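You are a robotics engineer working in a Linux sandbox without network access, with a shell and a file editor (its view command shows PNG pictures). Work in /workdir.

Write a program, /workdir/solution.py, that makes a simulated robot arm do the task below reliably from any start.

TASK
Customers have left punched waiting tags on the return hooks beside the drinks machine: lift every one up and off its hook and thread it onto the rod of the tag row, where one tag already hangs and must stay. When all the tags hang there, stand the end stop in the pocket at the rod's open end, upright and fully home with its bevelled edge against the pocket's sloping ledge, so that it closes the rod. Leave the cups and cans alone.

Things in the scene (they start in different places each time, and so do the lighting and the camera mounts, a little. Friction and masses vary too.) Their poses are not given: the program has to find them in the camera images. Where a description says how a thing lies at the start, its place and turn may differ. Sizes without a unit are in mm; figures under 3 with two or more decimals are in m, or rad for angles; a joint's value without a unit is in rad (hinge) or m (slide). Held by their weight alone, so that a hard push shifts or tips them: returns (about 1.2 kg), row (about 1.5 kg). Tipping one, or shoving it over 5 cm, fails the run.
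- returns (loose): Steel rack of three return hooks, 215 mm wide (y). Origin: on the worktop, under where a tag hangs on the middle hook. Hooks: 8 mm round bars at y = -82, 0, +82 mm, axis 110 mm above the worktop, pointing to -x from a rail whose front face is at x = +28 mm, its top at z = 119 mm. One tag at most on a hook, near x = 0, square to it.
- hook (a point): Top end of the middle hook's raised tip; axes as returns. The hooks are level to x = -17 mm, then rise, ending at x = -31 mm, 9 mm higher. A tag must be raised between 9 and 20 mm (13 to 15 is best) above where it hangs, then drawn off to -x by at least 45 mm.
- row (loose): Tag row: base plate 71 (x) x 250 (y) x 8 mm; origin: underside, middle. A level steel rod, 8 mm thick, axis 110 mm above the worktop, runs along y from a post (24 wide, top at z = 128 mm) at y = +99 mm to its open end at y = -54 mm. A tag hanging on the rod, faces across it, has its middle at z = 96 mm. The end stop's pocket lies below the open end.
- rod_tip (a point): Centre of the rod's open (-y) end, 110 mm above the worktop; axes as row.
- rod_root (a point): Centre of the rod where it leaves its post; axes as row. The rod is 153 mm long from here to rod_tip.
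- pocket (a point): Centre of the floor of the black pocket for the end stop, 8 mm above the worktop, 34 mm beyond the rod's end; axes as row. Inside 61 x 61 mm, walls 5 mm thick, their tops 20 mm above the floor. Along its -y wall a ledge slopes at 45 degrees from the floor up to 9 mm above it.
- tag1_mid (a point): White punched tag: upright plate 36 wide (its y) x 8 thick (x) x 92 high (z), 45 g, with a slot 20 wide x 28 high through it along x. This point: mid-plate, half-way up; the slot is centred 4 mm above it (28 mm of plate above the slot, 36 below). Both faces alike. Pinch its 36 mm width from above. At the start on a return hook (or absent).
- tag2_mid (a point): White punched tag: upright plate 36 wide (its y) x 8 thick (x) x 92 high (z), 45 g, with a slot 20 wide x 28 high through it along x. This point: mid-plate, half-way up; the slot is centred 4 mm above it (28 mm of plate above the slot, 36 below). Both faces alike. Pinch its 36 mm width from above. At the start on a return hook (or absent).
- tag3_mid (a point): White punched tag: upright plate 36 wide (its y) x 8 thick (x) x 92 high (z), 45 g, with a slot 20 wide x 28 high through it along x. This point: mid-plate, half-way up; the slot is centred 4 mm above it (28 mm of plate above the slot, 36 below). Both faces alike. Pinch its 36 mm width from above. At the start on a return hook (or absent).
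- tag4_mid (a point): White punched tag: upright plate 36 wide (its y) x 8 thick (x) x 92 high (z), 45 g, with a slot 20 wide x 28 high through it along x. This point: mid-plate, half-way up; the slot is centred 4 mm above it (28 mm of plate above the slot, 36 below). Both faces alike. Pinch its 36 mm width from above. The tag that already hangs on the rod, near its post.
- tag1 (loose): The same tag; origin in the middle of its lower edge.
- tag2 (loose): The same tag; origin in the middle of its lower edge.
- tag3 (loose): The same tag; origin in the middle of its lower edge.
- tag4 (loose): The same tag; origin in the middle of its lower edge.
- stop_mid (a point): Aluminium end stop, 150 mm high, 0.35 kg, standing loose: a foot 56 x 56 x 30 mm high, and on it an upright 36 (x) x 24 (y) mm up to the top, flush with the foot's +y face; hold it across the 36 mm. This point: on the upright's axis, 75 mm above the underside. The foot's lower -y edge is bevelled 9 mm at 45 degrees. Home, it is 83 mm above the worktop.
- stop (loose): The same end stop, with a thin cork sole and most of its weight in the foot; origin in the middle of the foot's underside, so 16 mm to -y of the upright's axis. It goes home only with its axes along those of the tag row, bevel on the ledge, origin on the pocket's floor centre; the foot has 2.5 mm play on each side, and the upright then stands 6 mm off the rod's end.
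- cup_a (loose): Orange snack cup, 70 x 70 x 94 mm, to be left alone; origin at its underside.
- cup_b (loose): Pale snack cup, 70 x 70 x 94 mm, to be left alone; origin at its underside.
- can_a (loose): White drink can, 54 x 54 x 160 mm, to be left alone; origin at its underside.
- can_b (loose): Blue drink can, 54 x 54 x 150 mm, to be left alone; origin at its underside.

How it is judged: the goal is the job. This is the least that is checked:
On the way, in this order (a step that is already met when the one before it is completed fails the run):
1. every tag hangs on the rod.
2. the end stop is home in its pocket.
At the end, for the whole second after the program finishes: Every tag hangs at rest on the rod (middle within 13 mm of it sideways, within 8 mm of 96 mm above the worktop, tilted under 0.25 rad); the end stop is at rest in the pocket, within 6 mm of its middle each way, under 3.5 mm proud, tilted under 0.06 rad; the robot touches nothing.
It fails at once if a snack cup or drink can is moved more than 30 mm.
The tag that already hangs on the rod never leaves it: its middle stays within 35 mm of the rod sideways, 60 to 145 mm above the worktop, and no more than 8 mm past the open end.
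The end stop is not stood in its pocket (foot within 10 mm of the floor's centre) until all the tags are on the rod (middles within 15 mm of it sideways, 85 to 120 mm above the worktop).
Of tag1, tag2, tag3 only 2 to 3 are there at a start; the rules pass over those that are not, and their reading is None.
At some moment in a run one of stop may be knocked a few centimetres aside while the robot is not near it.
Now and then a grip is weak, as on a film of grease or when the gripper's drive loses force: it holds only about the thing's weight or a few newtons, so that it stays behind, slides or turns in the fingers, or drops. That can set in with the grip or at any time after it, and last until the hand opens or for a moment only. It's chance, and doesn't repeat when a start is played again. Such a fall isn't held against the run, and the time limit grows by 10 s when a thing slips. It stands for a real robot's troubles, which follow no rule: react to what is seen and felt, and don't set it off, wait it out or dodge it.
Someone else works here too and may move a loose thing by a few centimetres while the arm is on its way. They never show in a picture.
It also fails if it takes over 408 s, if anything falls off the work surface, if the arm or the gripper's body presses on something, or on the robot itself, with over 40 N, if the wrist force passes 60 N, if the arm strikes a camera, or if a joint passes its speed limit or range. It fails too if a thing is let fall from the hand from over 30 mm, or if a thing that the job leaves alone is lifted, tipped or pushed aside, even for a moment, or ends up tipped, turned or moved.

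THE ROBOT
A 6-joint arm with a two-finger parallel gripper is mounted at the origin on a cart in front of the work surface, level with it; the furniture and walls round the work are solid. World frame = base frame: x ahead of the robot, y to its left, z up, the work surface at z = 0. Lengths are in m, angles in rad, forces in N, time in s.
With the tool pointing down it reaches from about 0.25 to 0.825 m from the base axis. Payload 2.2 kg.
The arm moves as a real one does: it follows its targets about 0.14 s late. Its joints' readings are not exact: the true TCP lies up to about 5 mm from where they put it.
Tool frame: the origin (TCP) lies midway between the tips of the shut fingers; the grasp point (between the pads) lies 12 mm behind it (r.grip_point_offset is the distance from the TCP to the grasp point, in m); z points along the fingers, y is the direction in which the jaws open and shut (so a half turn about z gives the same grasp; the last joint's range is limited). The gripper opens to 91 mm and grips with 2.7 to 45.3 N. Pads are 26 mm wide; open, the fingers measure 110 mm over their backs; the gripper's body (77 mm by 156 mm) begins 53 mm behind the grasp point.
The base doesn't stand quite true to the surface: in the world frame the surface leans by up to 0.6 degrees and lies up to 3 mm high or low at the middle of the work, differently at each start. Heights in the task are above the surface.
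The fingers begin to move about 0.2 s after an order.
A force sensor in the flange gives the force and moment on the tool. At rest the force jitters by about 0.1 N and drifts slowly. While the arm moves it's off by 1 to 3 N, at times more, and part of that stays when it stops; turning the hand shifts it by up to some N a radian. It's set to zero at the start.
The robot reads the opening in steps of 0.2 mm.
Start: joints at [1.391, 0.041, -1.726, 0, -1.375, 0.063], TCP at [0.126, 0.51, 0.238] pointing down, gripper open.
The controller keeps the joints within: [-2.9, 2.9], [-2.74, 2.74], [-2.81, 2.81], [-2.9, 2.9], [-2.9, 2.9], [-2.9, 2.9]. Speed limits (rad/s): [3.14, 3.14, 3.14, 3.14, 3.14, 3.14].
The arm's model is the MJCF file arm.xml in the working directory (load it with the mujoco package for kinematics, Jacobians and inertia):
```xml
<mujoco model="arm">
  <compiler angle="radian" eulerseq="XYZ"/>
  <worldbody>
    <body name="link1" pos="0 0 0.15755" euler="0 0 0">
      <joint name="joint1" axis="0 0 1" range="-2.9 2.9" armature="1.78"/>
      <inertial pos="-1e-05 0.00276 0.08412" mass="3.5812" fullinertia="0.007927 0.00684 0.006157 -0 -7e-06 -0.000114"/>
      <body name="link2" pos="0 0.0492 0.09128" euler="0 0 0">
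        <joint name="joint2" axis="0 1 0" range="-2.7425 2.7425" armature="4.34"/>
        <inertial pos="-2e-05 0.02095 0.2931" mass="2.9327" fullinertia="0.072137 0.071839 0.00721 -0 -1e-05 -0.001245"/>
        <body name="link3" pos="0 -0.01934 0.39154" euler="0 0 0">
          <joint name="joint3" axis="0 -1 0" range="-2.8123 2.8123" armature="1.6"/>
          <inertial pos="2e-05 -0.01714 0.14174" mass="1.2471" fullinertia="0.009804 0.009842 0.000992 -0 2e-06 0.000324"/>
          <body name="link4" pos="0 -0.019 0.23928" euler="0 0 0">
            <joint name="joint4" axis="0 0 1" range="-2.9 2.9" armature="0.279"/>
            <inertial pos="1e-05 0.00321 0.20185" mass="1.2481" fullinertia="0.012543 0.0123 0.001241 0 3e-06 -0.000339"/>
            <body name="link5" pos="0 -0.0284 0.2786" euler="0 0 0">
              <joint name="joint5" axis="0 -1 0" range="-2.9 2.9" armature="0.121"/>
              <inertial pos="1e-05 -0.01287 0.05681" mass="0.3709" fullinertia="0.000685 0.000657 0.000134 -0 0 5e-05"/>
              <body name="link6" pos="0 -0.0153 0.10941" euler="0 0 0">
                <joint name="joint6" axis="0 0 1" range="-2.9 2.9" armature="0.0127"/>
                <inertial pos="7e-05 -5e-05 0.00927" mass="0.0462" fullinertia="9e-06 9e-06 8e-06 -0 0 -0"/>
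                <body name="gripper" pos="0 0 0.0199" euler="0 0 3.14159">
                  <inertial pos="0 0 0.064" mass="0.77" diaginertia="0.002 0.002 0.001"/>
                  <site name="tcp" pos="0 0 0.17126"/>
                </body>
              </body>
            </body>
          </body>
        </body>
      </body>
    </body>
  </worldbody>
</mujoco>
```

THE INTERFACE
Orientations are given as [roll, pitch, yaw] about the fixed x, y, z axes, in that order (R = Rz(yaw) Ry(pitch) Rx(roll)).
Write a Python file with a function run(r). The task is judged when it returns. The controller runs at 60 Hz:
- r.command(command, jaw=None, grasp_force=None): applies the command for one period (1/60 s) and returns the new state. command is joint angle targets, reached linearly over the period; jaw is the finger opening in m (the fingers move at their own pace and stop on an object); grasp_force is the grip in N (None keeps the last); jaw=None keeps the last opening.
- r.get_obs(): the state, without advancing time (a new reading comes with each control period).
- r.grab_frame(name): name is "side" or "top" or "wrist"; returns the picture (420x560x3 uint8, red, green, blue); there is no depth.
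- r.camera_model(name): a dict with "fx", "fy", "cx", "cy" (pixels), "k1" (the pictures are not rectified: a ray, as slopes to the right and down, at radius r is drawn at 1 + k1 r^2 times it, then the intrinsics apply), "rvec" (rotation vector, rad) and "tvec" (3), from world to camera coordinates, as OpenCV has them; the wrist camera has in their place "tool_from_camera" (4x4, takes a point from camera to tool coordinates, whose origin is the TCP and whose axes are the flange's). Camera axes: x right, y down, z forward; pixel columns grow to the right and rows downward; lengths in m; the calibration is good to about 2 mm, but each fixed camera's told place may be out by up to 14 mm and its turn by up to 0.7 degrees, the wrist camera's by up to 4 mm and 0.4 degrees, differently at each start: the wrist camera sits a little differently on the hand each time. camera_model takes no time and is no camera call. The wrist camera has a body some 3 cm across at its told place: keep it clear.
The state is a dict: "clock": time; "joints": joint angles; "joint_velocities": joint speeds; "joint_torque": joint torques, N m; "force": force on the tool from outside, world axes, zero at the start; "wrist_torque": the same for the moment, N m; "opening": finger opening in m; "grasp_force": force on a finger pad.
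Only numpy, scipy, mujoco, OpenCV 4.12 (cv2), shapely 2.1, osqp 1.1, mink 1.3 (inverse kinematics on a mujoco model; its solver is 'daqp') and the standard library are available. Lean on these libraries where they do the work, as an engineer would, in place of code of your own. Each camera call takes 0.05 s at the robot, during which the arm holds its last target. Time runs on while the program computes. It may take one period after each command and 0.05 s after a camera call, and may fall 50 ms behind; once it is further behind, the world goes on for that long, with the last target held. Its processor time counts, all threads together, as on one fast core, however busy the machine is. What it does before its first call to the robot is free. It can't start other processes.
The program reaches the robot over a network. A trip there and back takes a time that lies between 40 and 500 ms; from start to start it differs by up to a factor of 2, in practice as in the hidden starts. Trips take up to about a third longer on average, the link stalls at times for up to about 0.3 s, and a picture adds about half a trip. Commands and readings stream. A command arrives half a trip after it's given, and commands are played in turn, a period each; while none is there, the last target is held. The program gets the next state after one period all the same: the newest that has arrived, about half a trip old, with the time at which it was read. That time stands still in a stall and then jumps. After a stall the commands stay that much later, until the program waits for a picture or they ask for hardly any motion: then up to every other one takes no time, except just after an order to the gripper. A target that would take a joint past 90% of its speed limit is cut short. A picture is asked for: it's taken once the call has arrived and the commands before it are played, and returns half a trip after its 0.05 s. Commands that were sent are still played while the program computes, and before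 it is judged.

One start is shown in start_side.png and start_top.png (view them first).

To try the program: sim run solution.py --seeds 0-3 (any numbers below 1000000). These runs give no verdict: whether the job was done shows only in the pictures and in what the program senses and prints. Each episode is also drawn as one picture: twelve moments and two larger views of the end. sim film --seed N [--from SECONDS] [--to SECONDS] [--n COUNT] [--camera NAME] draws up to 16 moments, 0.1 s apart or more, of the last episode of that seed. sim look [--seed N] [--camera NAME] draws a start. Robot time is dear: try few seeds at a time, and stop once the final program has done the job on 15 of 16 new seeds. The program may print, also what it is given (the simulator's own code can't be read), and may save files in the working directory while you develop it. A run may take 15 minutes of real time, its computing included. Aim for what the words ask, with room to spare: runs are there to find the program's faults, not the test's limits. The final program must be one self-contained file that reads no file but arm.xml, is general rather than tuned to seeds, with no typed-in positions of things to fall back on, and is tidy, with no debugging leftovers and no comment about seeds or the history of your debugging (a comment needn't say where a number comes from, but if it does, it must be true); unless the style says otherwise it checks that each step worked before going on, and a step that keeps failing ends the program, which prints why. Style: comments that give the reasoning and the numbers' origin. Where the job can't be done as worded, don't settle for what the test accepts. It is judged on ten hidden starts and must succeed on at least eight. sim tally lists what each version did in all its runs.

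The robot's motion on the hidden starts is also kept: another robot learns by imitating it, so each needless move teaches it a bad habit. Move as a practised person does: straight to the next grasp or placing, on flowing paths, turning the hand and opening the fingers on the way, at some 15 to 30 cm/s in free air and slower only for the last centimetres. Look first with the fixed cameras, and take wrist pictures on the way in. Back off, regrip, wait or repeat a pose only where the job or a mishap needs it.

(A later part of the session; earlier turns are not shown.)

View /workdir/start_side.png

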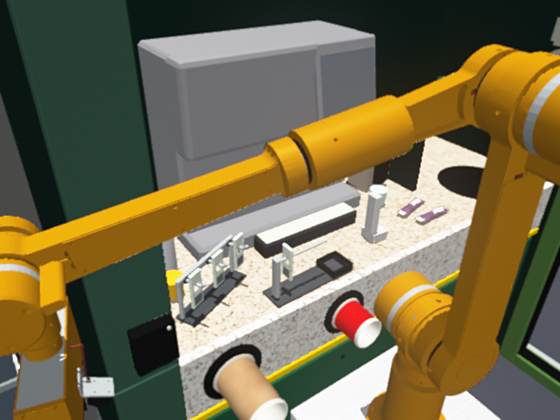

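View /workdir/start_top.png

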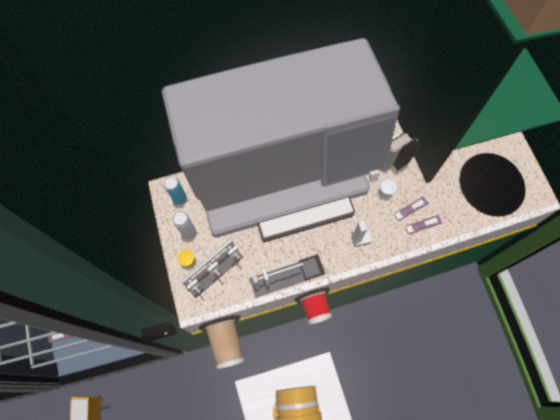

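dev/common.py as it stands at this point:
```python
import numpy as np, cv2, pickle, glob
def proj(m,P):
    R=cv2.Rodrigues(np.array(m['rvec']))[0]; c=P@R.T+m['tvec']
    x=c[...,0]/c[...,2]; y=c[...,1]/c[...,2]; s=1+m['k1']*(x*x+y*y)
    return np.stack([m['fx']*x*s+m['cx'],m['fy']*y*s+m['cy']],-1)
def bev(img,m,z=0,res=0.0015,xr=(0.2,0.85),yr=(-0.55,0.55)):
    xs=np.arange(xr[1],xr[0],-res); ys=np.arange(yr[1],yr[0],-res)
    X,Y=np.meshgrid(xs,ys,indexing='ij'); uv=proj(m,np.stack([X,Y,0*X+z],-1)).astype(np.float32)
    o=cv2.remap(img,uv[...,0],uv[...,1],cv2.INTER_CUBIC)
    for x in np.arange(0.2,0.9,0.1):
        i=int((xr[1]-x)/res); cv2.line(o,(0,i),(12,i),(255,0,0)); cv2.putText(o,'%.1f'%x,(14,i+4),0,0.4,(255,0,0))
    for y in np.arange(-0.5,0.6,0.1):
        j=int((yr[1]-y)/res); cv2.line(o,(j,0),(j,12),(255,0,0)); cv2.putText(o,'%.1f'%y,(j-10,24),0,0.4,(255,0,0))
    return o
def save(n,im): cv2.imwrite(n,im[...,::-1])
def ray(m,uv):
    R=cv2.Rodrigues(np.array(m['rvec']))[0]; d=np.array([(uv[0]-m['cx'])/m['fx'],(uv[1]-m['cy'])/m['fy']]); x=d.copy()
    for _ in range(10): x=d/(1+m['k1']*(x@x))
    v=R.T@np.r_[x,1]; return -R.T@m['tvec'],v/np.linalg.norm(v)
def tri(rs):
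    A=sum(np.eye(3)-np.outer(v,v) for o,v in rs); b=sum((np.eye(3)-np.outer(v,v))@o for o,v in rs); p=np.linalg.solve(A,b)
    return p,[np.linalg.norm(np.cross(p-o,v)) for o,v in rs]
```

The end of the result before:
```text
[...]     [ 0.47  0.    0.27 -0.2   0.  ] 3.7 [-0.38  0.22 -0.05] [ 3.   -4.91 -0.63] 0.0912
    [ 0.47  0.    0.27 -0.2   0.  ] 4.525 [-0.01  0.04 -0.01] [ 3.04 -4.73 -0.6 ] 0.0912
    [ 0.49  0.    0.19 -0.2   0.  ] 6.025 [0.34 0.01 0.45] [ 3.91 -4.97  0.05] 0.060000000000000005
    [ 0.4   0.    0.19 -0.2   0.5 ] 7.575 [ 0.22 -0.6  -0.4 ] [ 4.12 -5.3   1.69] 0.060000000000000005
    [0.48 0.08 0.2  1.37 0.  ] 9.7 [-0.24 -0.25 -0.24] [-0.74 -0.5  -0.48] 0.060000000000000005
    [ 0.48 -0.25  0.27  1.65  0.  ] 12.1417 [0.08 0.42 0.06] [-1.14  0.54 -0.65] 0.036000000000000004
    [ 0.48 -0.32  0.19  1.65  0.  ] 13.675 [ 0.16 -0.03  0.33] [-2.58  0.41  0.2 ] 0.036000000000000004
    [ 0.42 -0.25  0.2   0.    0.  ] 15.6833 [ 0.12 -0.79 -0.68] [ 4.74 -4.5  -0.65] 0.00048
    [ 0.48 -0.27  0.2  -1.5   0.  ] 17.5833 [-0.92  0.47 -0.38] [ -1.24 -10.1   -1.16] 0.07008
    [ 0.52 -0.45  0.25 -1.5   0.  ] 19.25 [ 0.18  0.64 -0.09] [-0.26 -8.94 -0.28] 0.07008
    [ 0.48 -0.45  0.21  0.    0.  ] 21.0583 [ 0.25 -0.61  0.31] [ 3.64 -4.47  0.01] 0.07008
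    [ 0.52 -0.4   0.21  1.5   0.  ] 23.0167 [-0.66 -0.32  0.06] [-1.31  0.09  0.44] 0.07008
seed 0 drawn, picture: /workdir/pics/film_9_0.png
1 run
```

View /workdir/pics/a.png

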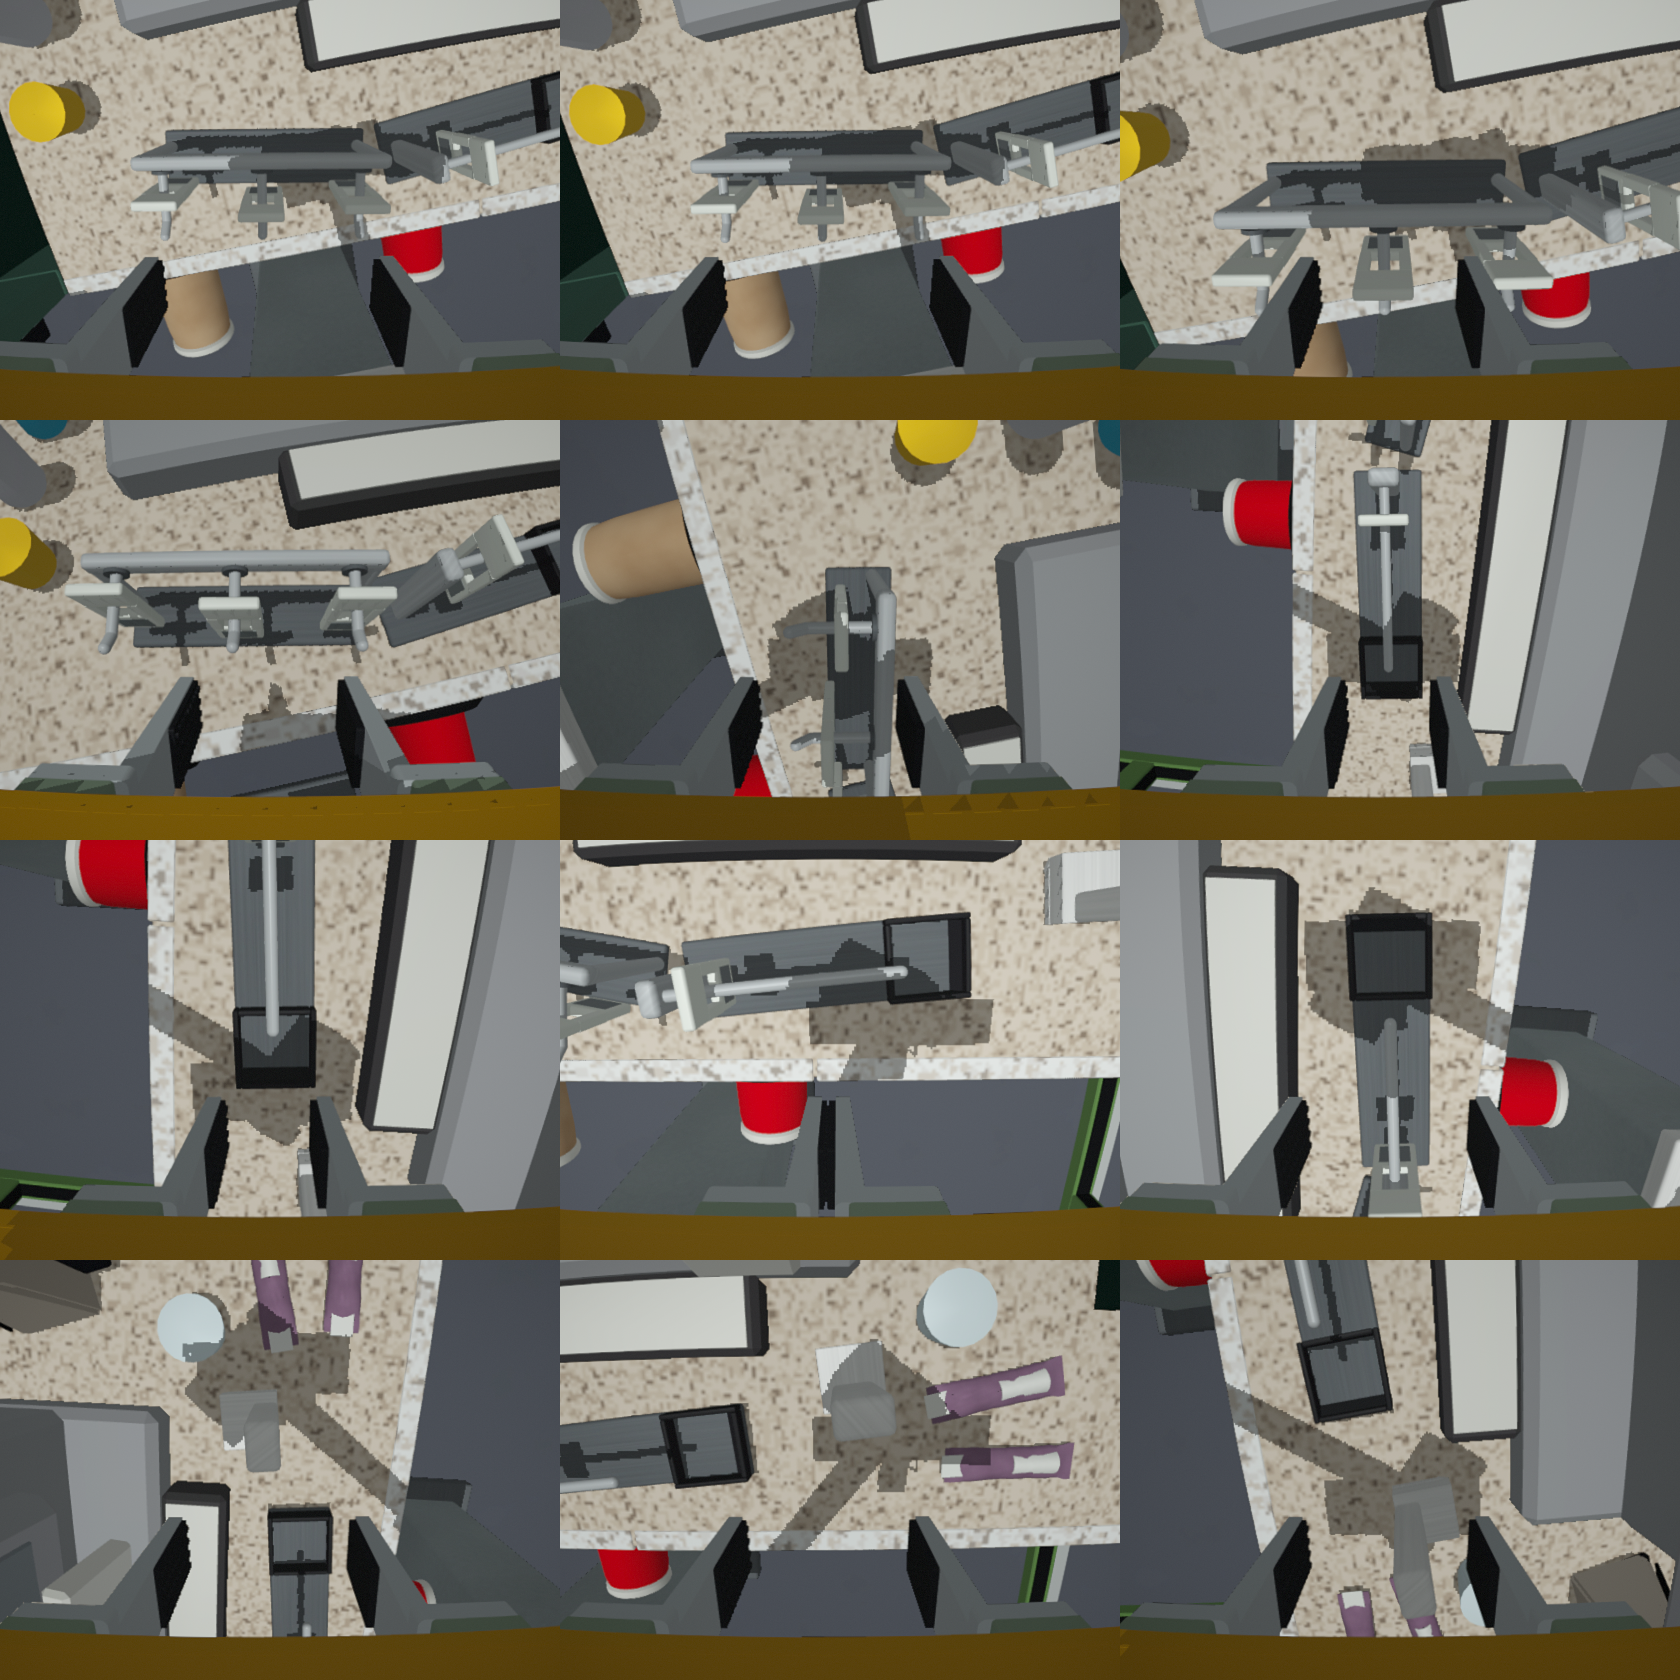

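```bash
cd /workdir/dev; python -c "
from common import *
o=pickle.load(open('../data/p1.pkl','rb'))[0]
ims=[x['img'] for x in o]
z=lambda i,x,y,w,h,s:cv2.resize(ims[i][y:y+h,x:x+w],None,fx=s,fy=s,interpolation=cv2.INTER_CUBIC)
save('../pics/a.png',np.vstack([z(2,60,140,500,200,3),z(3,40,80,500,180,3),z(7,60,0,500,210,3)]))
ch=lambda im:np.clip(128+600*(im[...,0].astype(float)-im[...,2])/(im.sum(2)/3+10),0,255).astype(np.uint8)
A=np.hstack([z(9,180,100,160,160,3),z(10,220,60,160,160,3),z(11,220,205,160,160,3)])
B=np.hstack([z(4,190,130,160,160,3),z(8,190,50,160,160,3),z(8,190,220,160,160,3)])
save('../pics/b.png',np.vstack([A,np.dstack([ch(A)]*3),B,np.dstack([ch(B)]*3)]))"
```

View /workdir/pics/a.png

View /workdir/pics/b.png

View /workdir/pics/film_9_0.png

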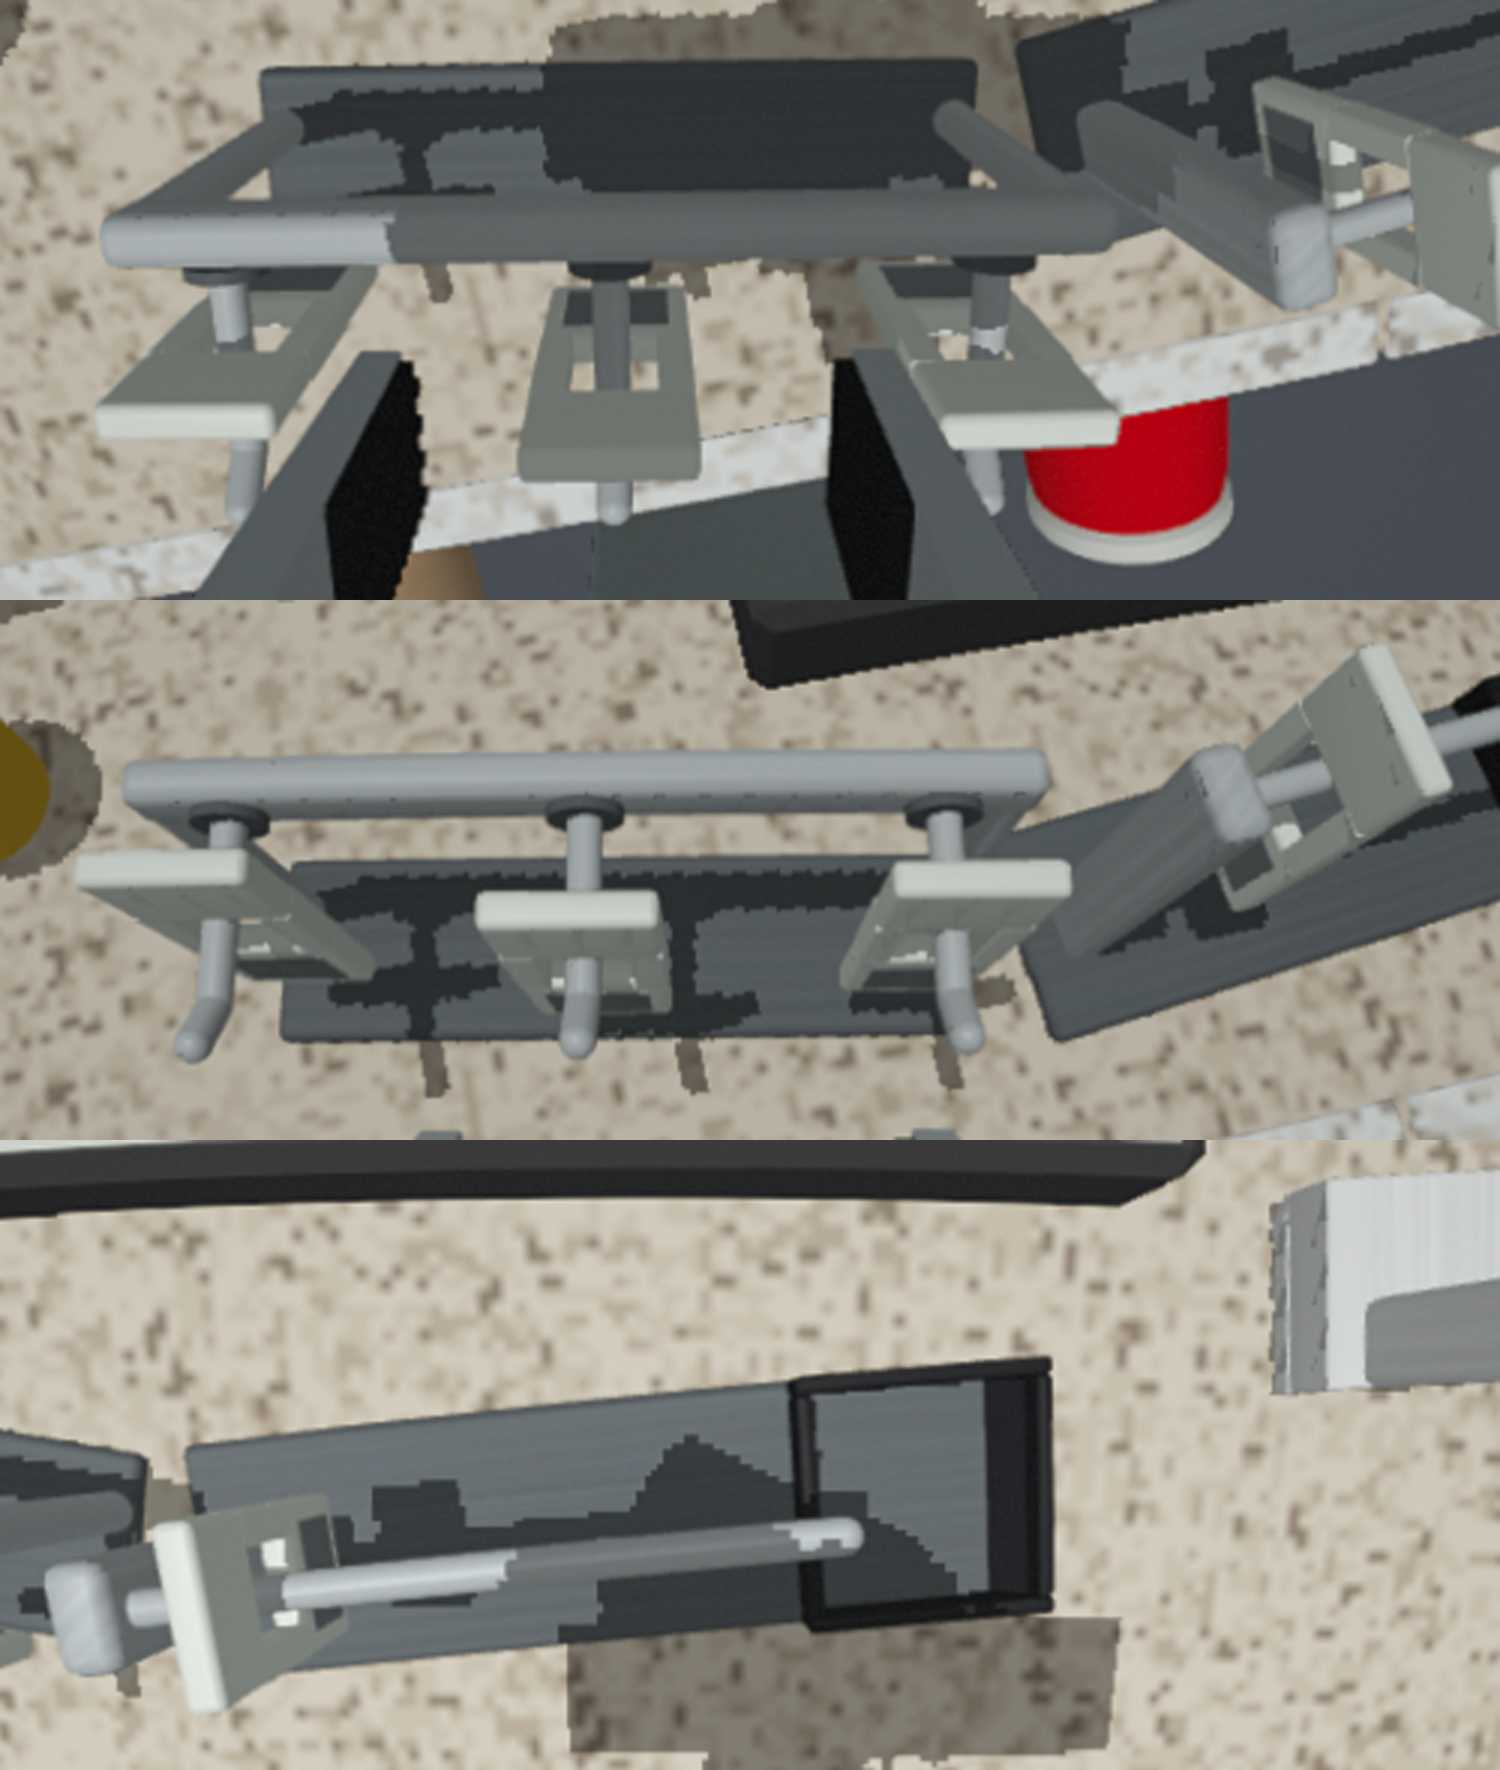

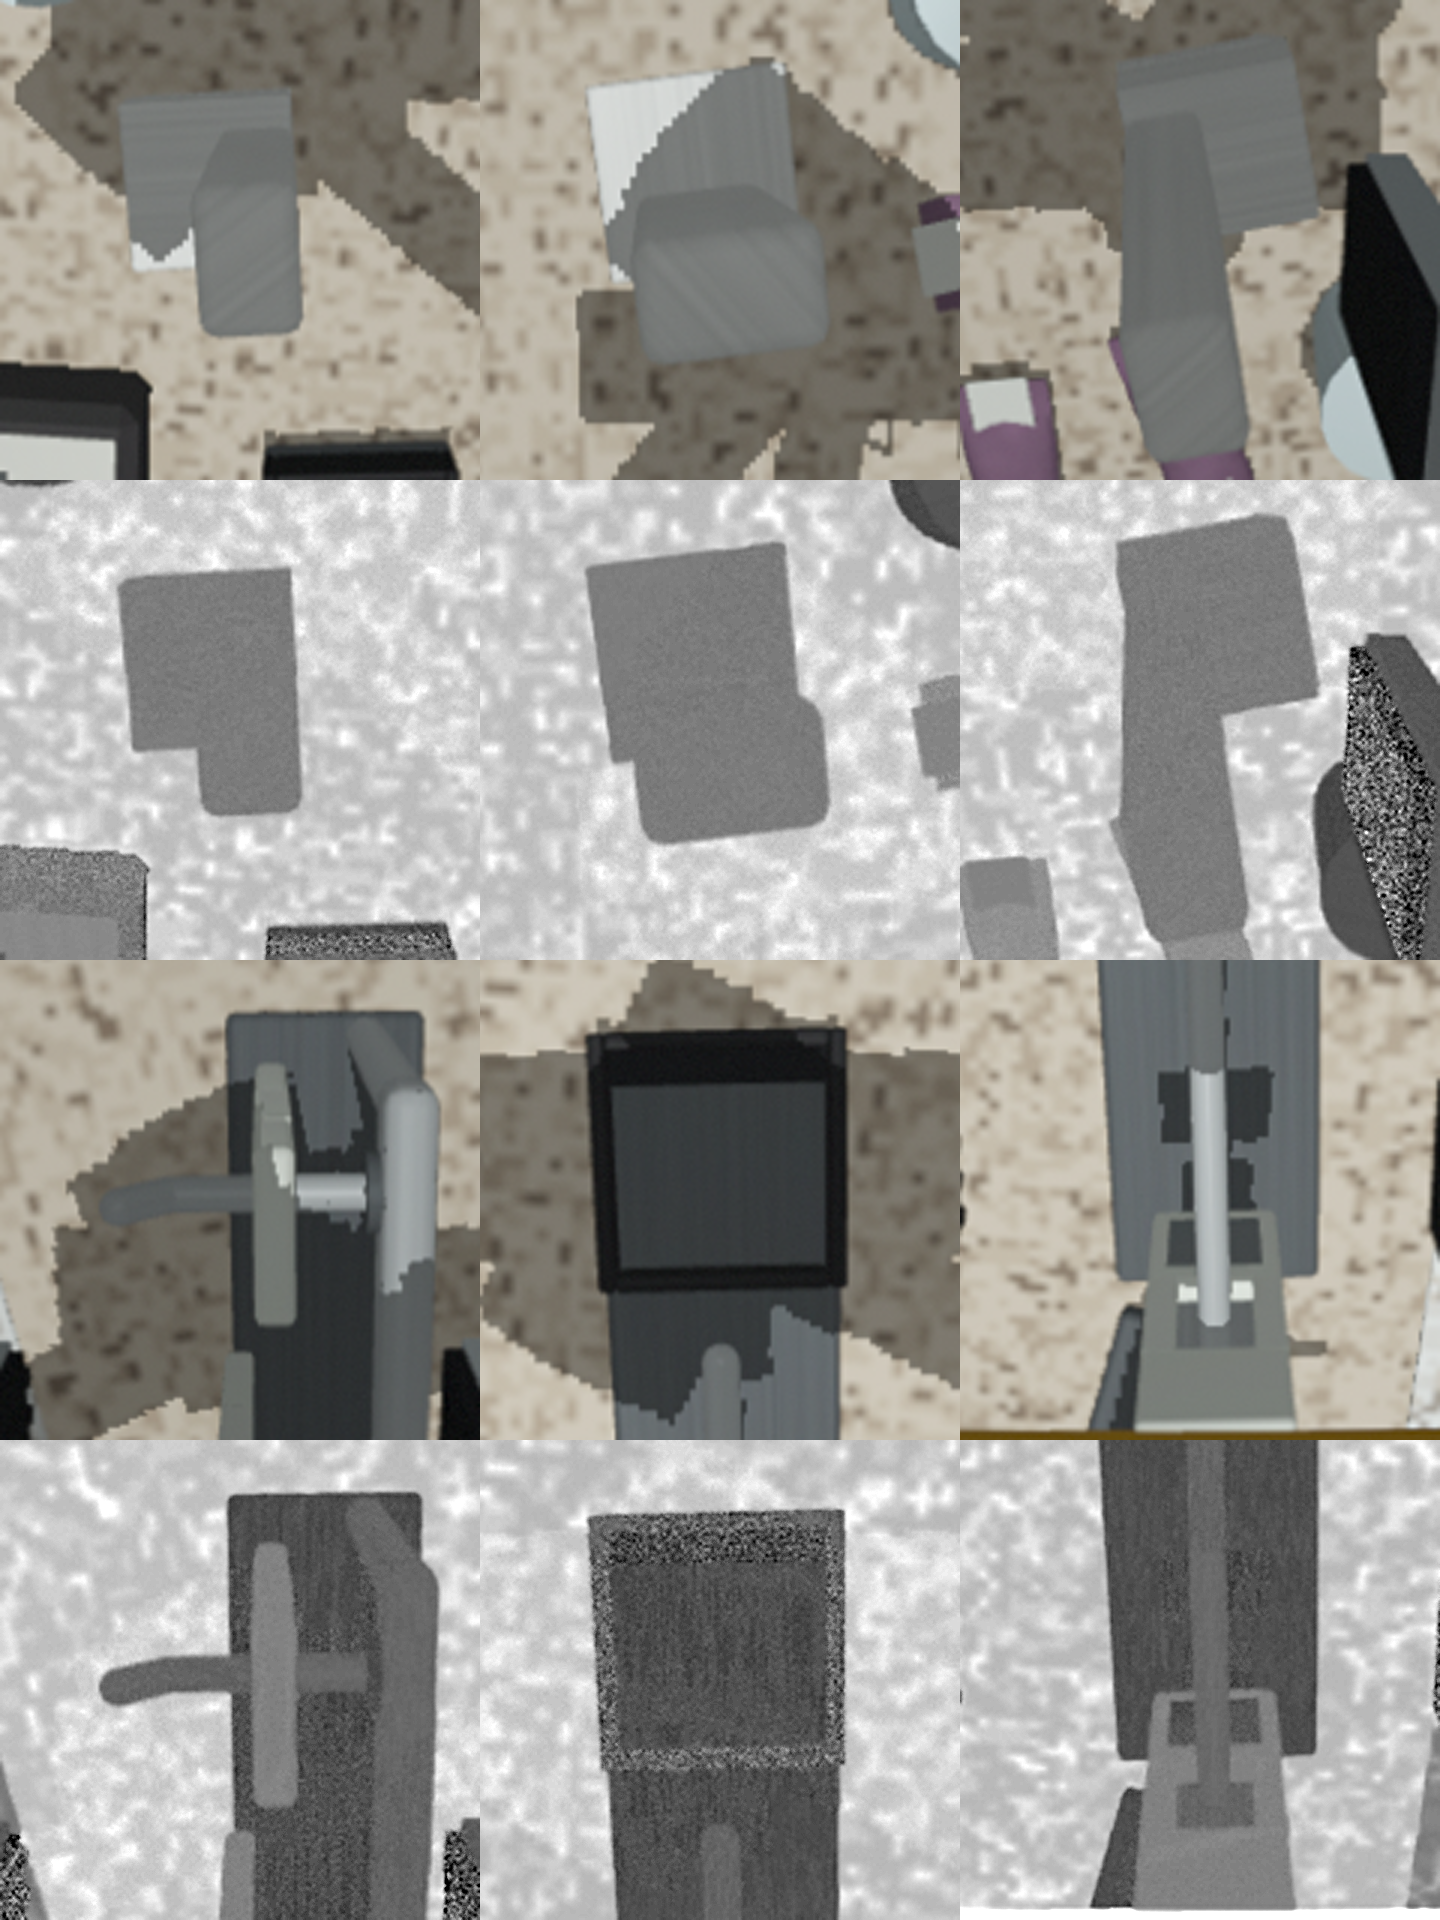

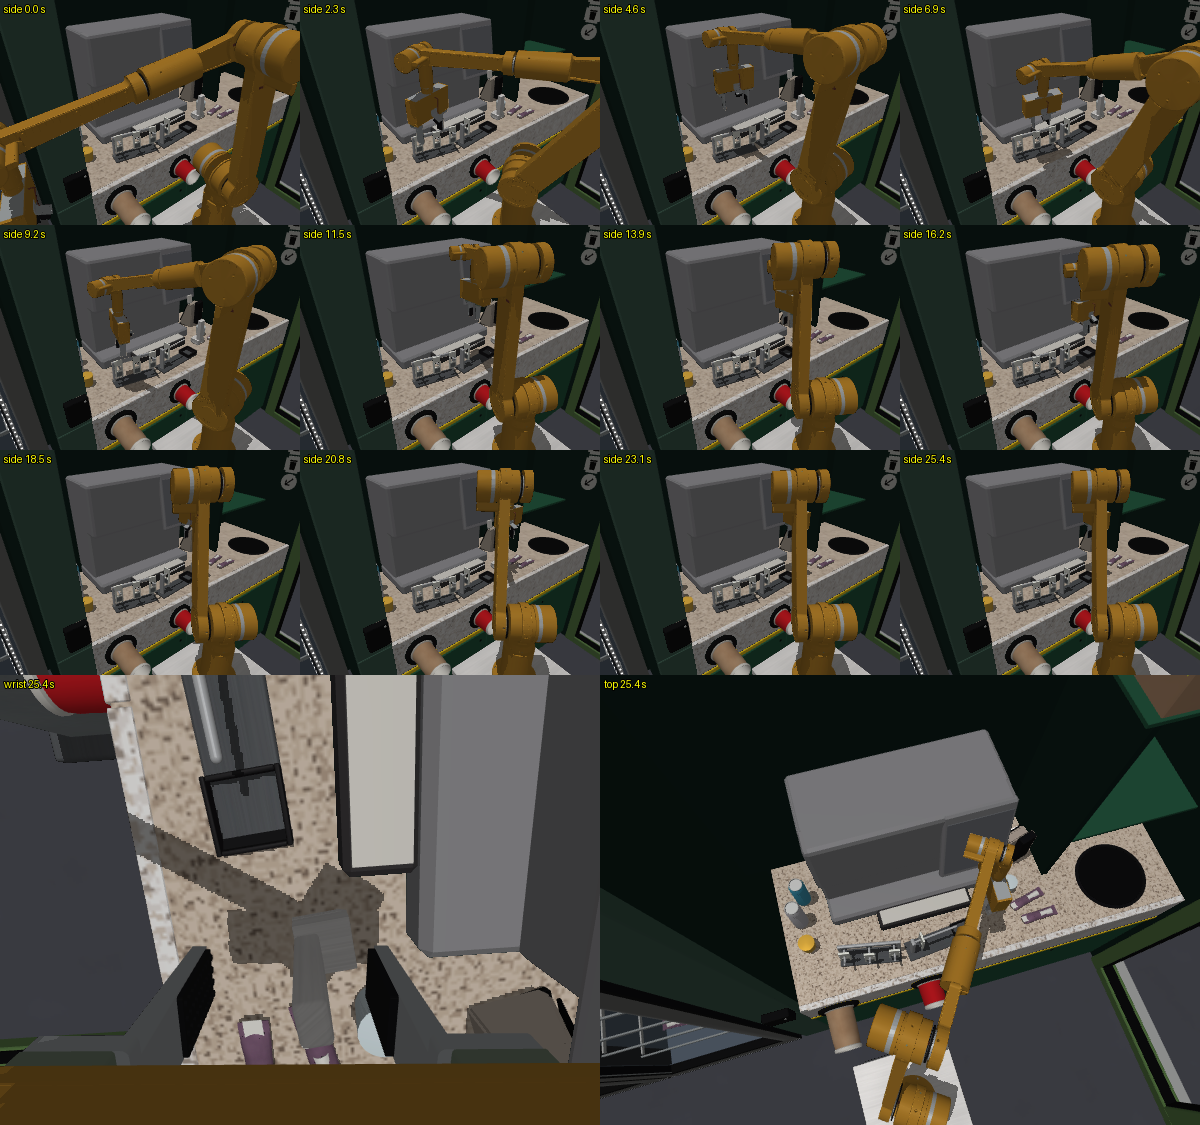

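```bash
cd /workdir/dev; cat > v3.py <<'E'
from common import *
np.set_printoptions(precision=3,suppress=True,linewidth=200)
o=pickle.load(open('../data/p1.pkl','rb'))[0]
def st(n,im,x,y,w,h):
    p=im[y:y+h,x:x+w].reshape(-1,3).astype(float); l=np.log(p+4); c=l[:,0]-l[:,2]; g=l[:,1]-(l[:,0]+l[:,2])/2
    print(n,p.mean(0),'c',np.percentile(c,[1,10,50,90,99]),'g',np.percentile(g,[1,50,99]))
im=o[2]['img']
st('counter',im,100,60,150,80);st('shadow',im,260,148,80,10);st('tagface',im,240,275,45,12);st('tagtop',im,97,277,45,6);st('rail',im,100,215,80,8);st('railsh',im,220,212,150,8);st('platesh',im,270,170,80,25);st('floor',im,400,330,100,10);st('tray',im,350,20,150,40)
im=o[10]['img'];st('stop',im,280,150,40,20);st('stoplit',im,262,92,10,10);st('cup',im,380,30,40,30);st('mach',im,20,0,40,4)
st('pocket',o[8]['img'],235,76,70,10)
D=[pickle.load(open('/workdir/data/s%d.pkl'%s,'rb')) for s in range(8)]
def ch(im):
    l=np.log(im.astype(np.float32)+4); return np.clip(128+500*(l[...,0]-l[...,2]),0,255).astype(np.uint8)
for d in D: st('top',d['top'],430,200,20,20); st('side',d['side'],190,320,30,12); st('wfloor',d['wrist'],100,100,100,100)
A=[np.hstack([cv2.resize(ch(d['top'])[170:320,150:450],None,fx=2,fy=2),cv2.resize(ch(d['side'])[170:320,150:450],None,fx=2,fy=2)]) for d in D]
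cv2.imwrite('../pics/a.png',np.vstack(A[2:]))
save('../pics/b.png',np.vstack([np.hstack([cv2.resize(d['wrist'][230:390],None,fx=1.6,fy=1.6) for d in D[i:i+2]]) for i in range(0,8,2)]))
E
python v3.py
```

View /workdir/pics/a.png

View /workdir/pics/b.png

```text
counter [181.865 174.201 159.168] c [0.103 0.108 0.125 0.168 0.216] g [0.015 0.023 0.031]
shadow [107.016 101.897  91.495] c [0.118 0.127 0.145 0.186 0.213] g [0.014 0.029 0.042]
tagface [110.978 115.611 110.761] c [-0.009  0.     0.     0.009  0.009] g [0.026 0.043 0.051]
tagtop [203.044 208.819 202.13 ] c [0.    0.    0.005 0.01  0.01 ] g [0.026 0.03  0.036]
rail [166.588 172.517 173.456] c [-0.05  -0.045 -0.039 -0.034 -0.034] g [0.006 0.014 0.022]
railsh [ 95.776 100.317 100.765] c [-0.061 -0.059 -0.049 -0.039 -0.03 ] g [0.005 0.02  0.034]
platesh [46.303 49.804 51.224] c [-0.136 -0.116 -0.094 -0.074 -0.056] g [-0.009  0.02   0.05 ]
floor [72.652 76.986 84.136] c [-0.16  -0.15  -0.145 -0.132 -0.067] g [-0.034 -0.016  0.033]
tray [187.122 189.737 184.272] c [-0.019  0.01   0.015  0.02   0.021] g [-0.019  0.022  0.028]
stop [120.625 123.304 121.536] c [-0.016 -0.016 -0.008  0.     0.   ] g [0.008 0.019 0.028]
stoplit [212.52 215.61 213.38] c [-0.009 -0.009 -0.005  0.     0.   ] g [0.007 0.011 0.016]
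cup [189.011 202.437 204.293] c [-0.081 -0.08  -0.076 -0.073 -0.069] g [0.023 0.028 0.036]
mach [110.706 113.525 115.294] c [-0.051 -0.043 -0.043 -0.034 -0.03 ] g [-0.006  0.005  0.013]
pocket [22.146 23.021 24.319] c [-0.223 -0.167 -0.08   0.     0.039] g [-0.13   0.     0.096]
top [205.43  191.683 183.99 ] c [0.015 0.04  0.118 0.136 0.151] g [-0.206  0.002  0.009]
side [239.603 231.325 215.533] c [0.062 0.066 0.094 0.17  0.227] g [0.007 0.016 0.036]
wfloor [125.326 131.454 141.883] c [-0.132 -0.125 -0.123 -0.115 -0.108] g [-0.024 -0.013 -0.006]
top [210.577 194.56  181.243] c [0.047 0.078 0.156 0.177 0.209] g [-0.205  0.01   0.017]
side [126.717 124.217 116.6  ] c [-0.141 -0.116 -0.056  0.255  0.314] g [-0.008  0.02   0.045]
wfloor [150.394 152.381 158.11 ] c [-0.057 -0.051 -0.05  -0.044 -0.038] g [-0.019 -0.012 -0.006]
top [205.433 190.523 181.982] c [0.026 0.041 0.131 0.153 0.179] g [-0.218  0.003  0.01 ]
side [230.636 224.342 212.053] c [-0.216  0.057  0.075  0.147  0.21 ] g [-0.017  0.013  0.034]
wfloor [138.589 142.976 152.556] c [-0.101 -0.1   -0.093 -0.087 -0.08 ] g [-0.023 -0.016 -0.009]
top [202.12  188.012 184.077] c [0.004 0.01  0.108 0.131 0.153] g [-0.225 -0.006  0.001]
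side [178.414 174.517 167.411] c [-0.158 -0.125  0.065  0.191  0.236] g [-0.017  0.011  0.033]
wfloor [148.679 153.546 161.671] c [-0.089 -0.088 -0.082 -0.076 -0.069] g [-0.021 -0.012  0.004]
top [206.935 197.798 189.683] c [-0.014  0.011  0.091  0.131  0.165] g [-0.219  0.012  0.028]
side [238.094 229.2   211.708] c [0.063 0.07  0.105 0.204 0.26 ] g [0.011 0.019 0.041]
wfloor [142.112 148.812 162.123] c [-0.135 -0.134 -0.128 -0.122 -0.116] g [-0.024 -0.017 -0.011]
top [210.287 198.623 187.64 ] c [-0.022  0.057  0.118  0.158  0.189] g [-0.211  0.013  0.028]
side [136.256 130.683 123.956] c [-0.09  -0.056 -0.023  0.267  0.369] g [-0.049 -0.01   0.047]
wfloor [158.543 167.278 181.784] c [-0.139 -0.138 -0.133 -0.131 -0.121] g [-0.021 -0.015 -0.009]
top [209.798 198.345 191.03 ] c [0.004 0.058 0.097 0.118 0.142] g [-0.175 -0.001  0.01 ]
side [241.789 233.744 223.172] c [0.043 0.049 0.063 0.141 0.202] g [-0.003  0.005  0.02 ]
wfloor [133.502 139.071 148.983] c [-0.118 -0.11  -0.109 -0.102 -0.096] g [-0.02  -0.012 -0.005]
top [212.917 199.532 189.787] c [0.009 0.083 0.118 0.135 0.145] g [-0.218  0.     0.007]
side [234.903 228.228 214.353] c [-0.186  0.053  0.078  0.165  0.237] g [-0.017  0.015  0.039]
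wfloor [142.888 147.292 158.454] c [-0.11  -0.104 -0.103 -0.097 -0.09 ] g [-0.028 -0.022 -0.012]
```

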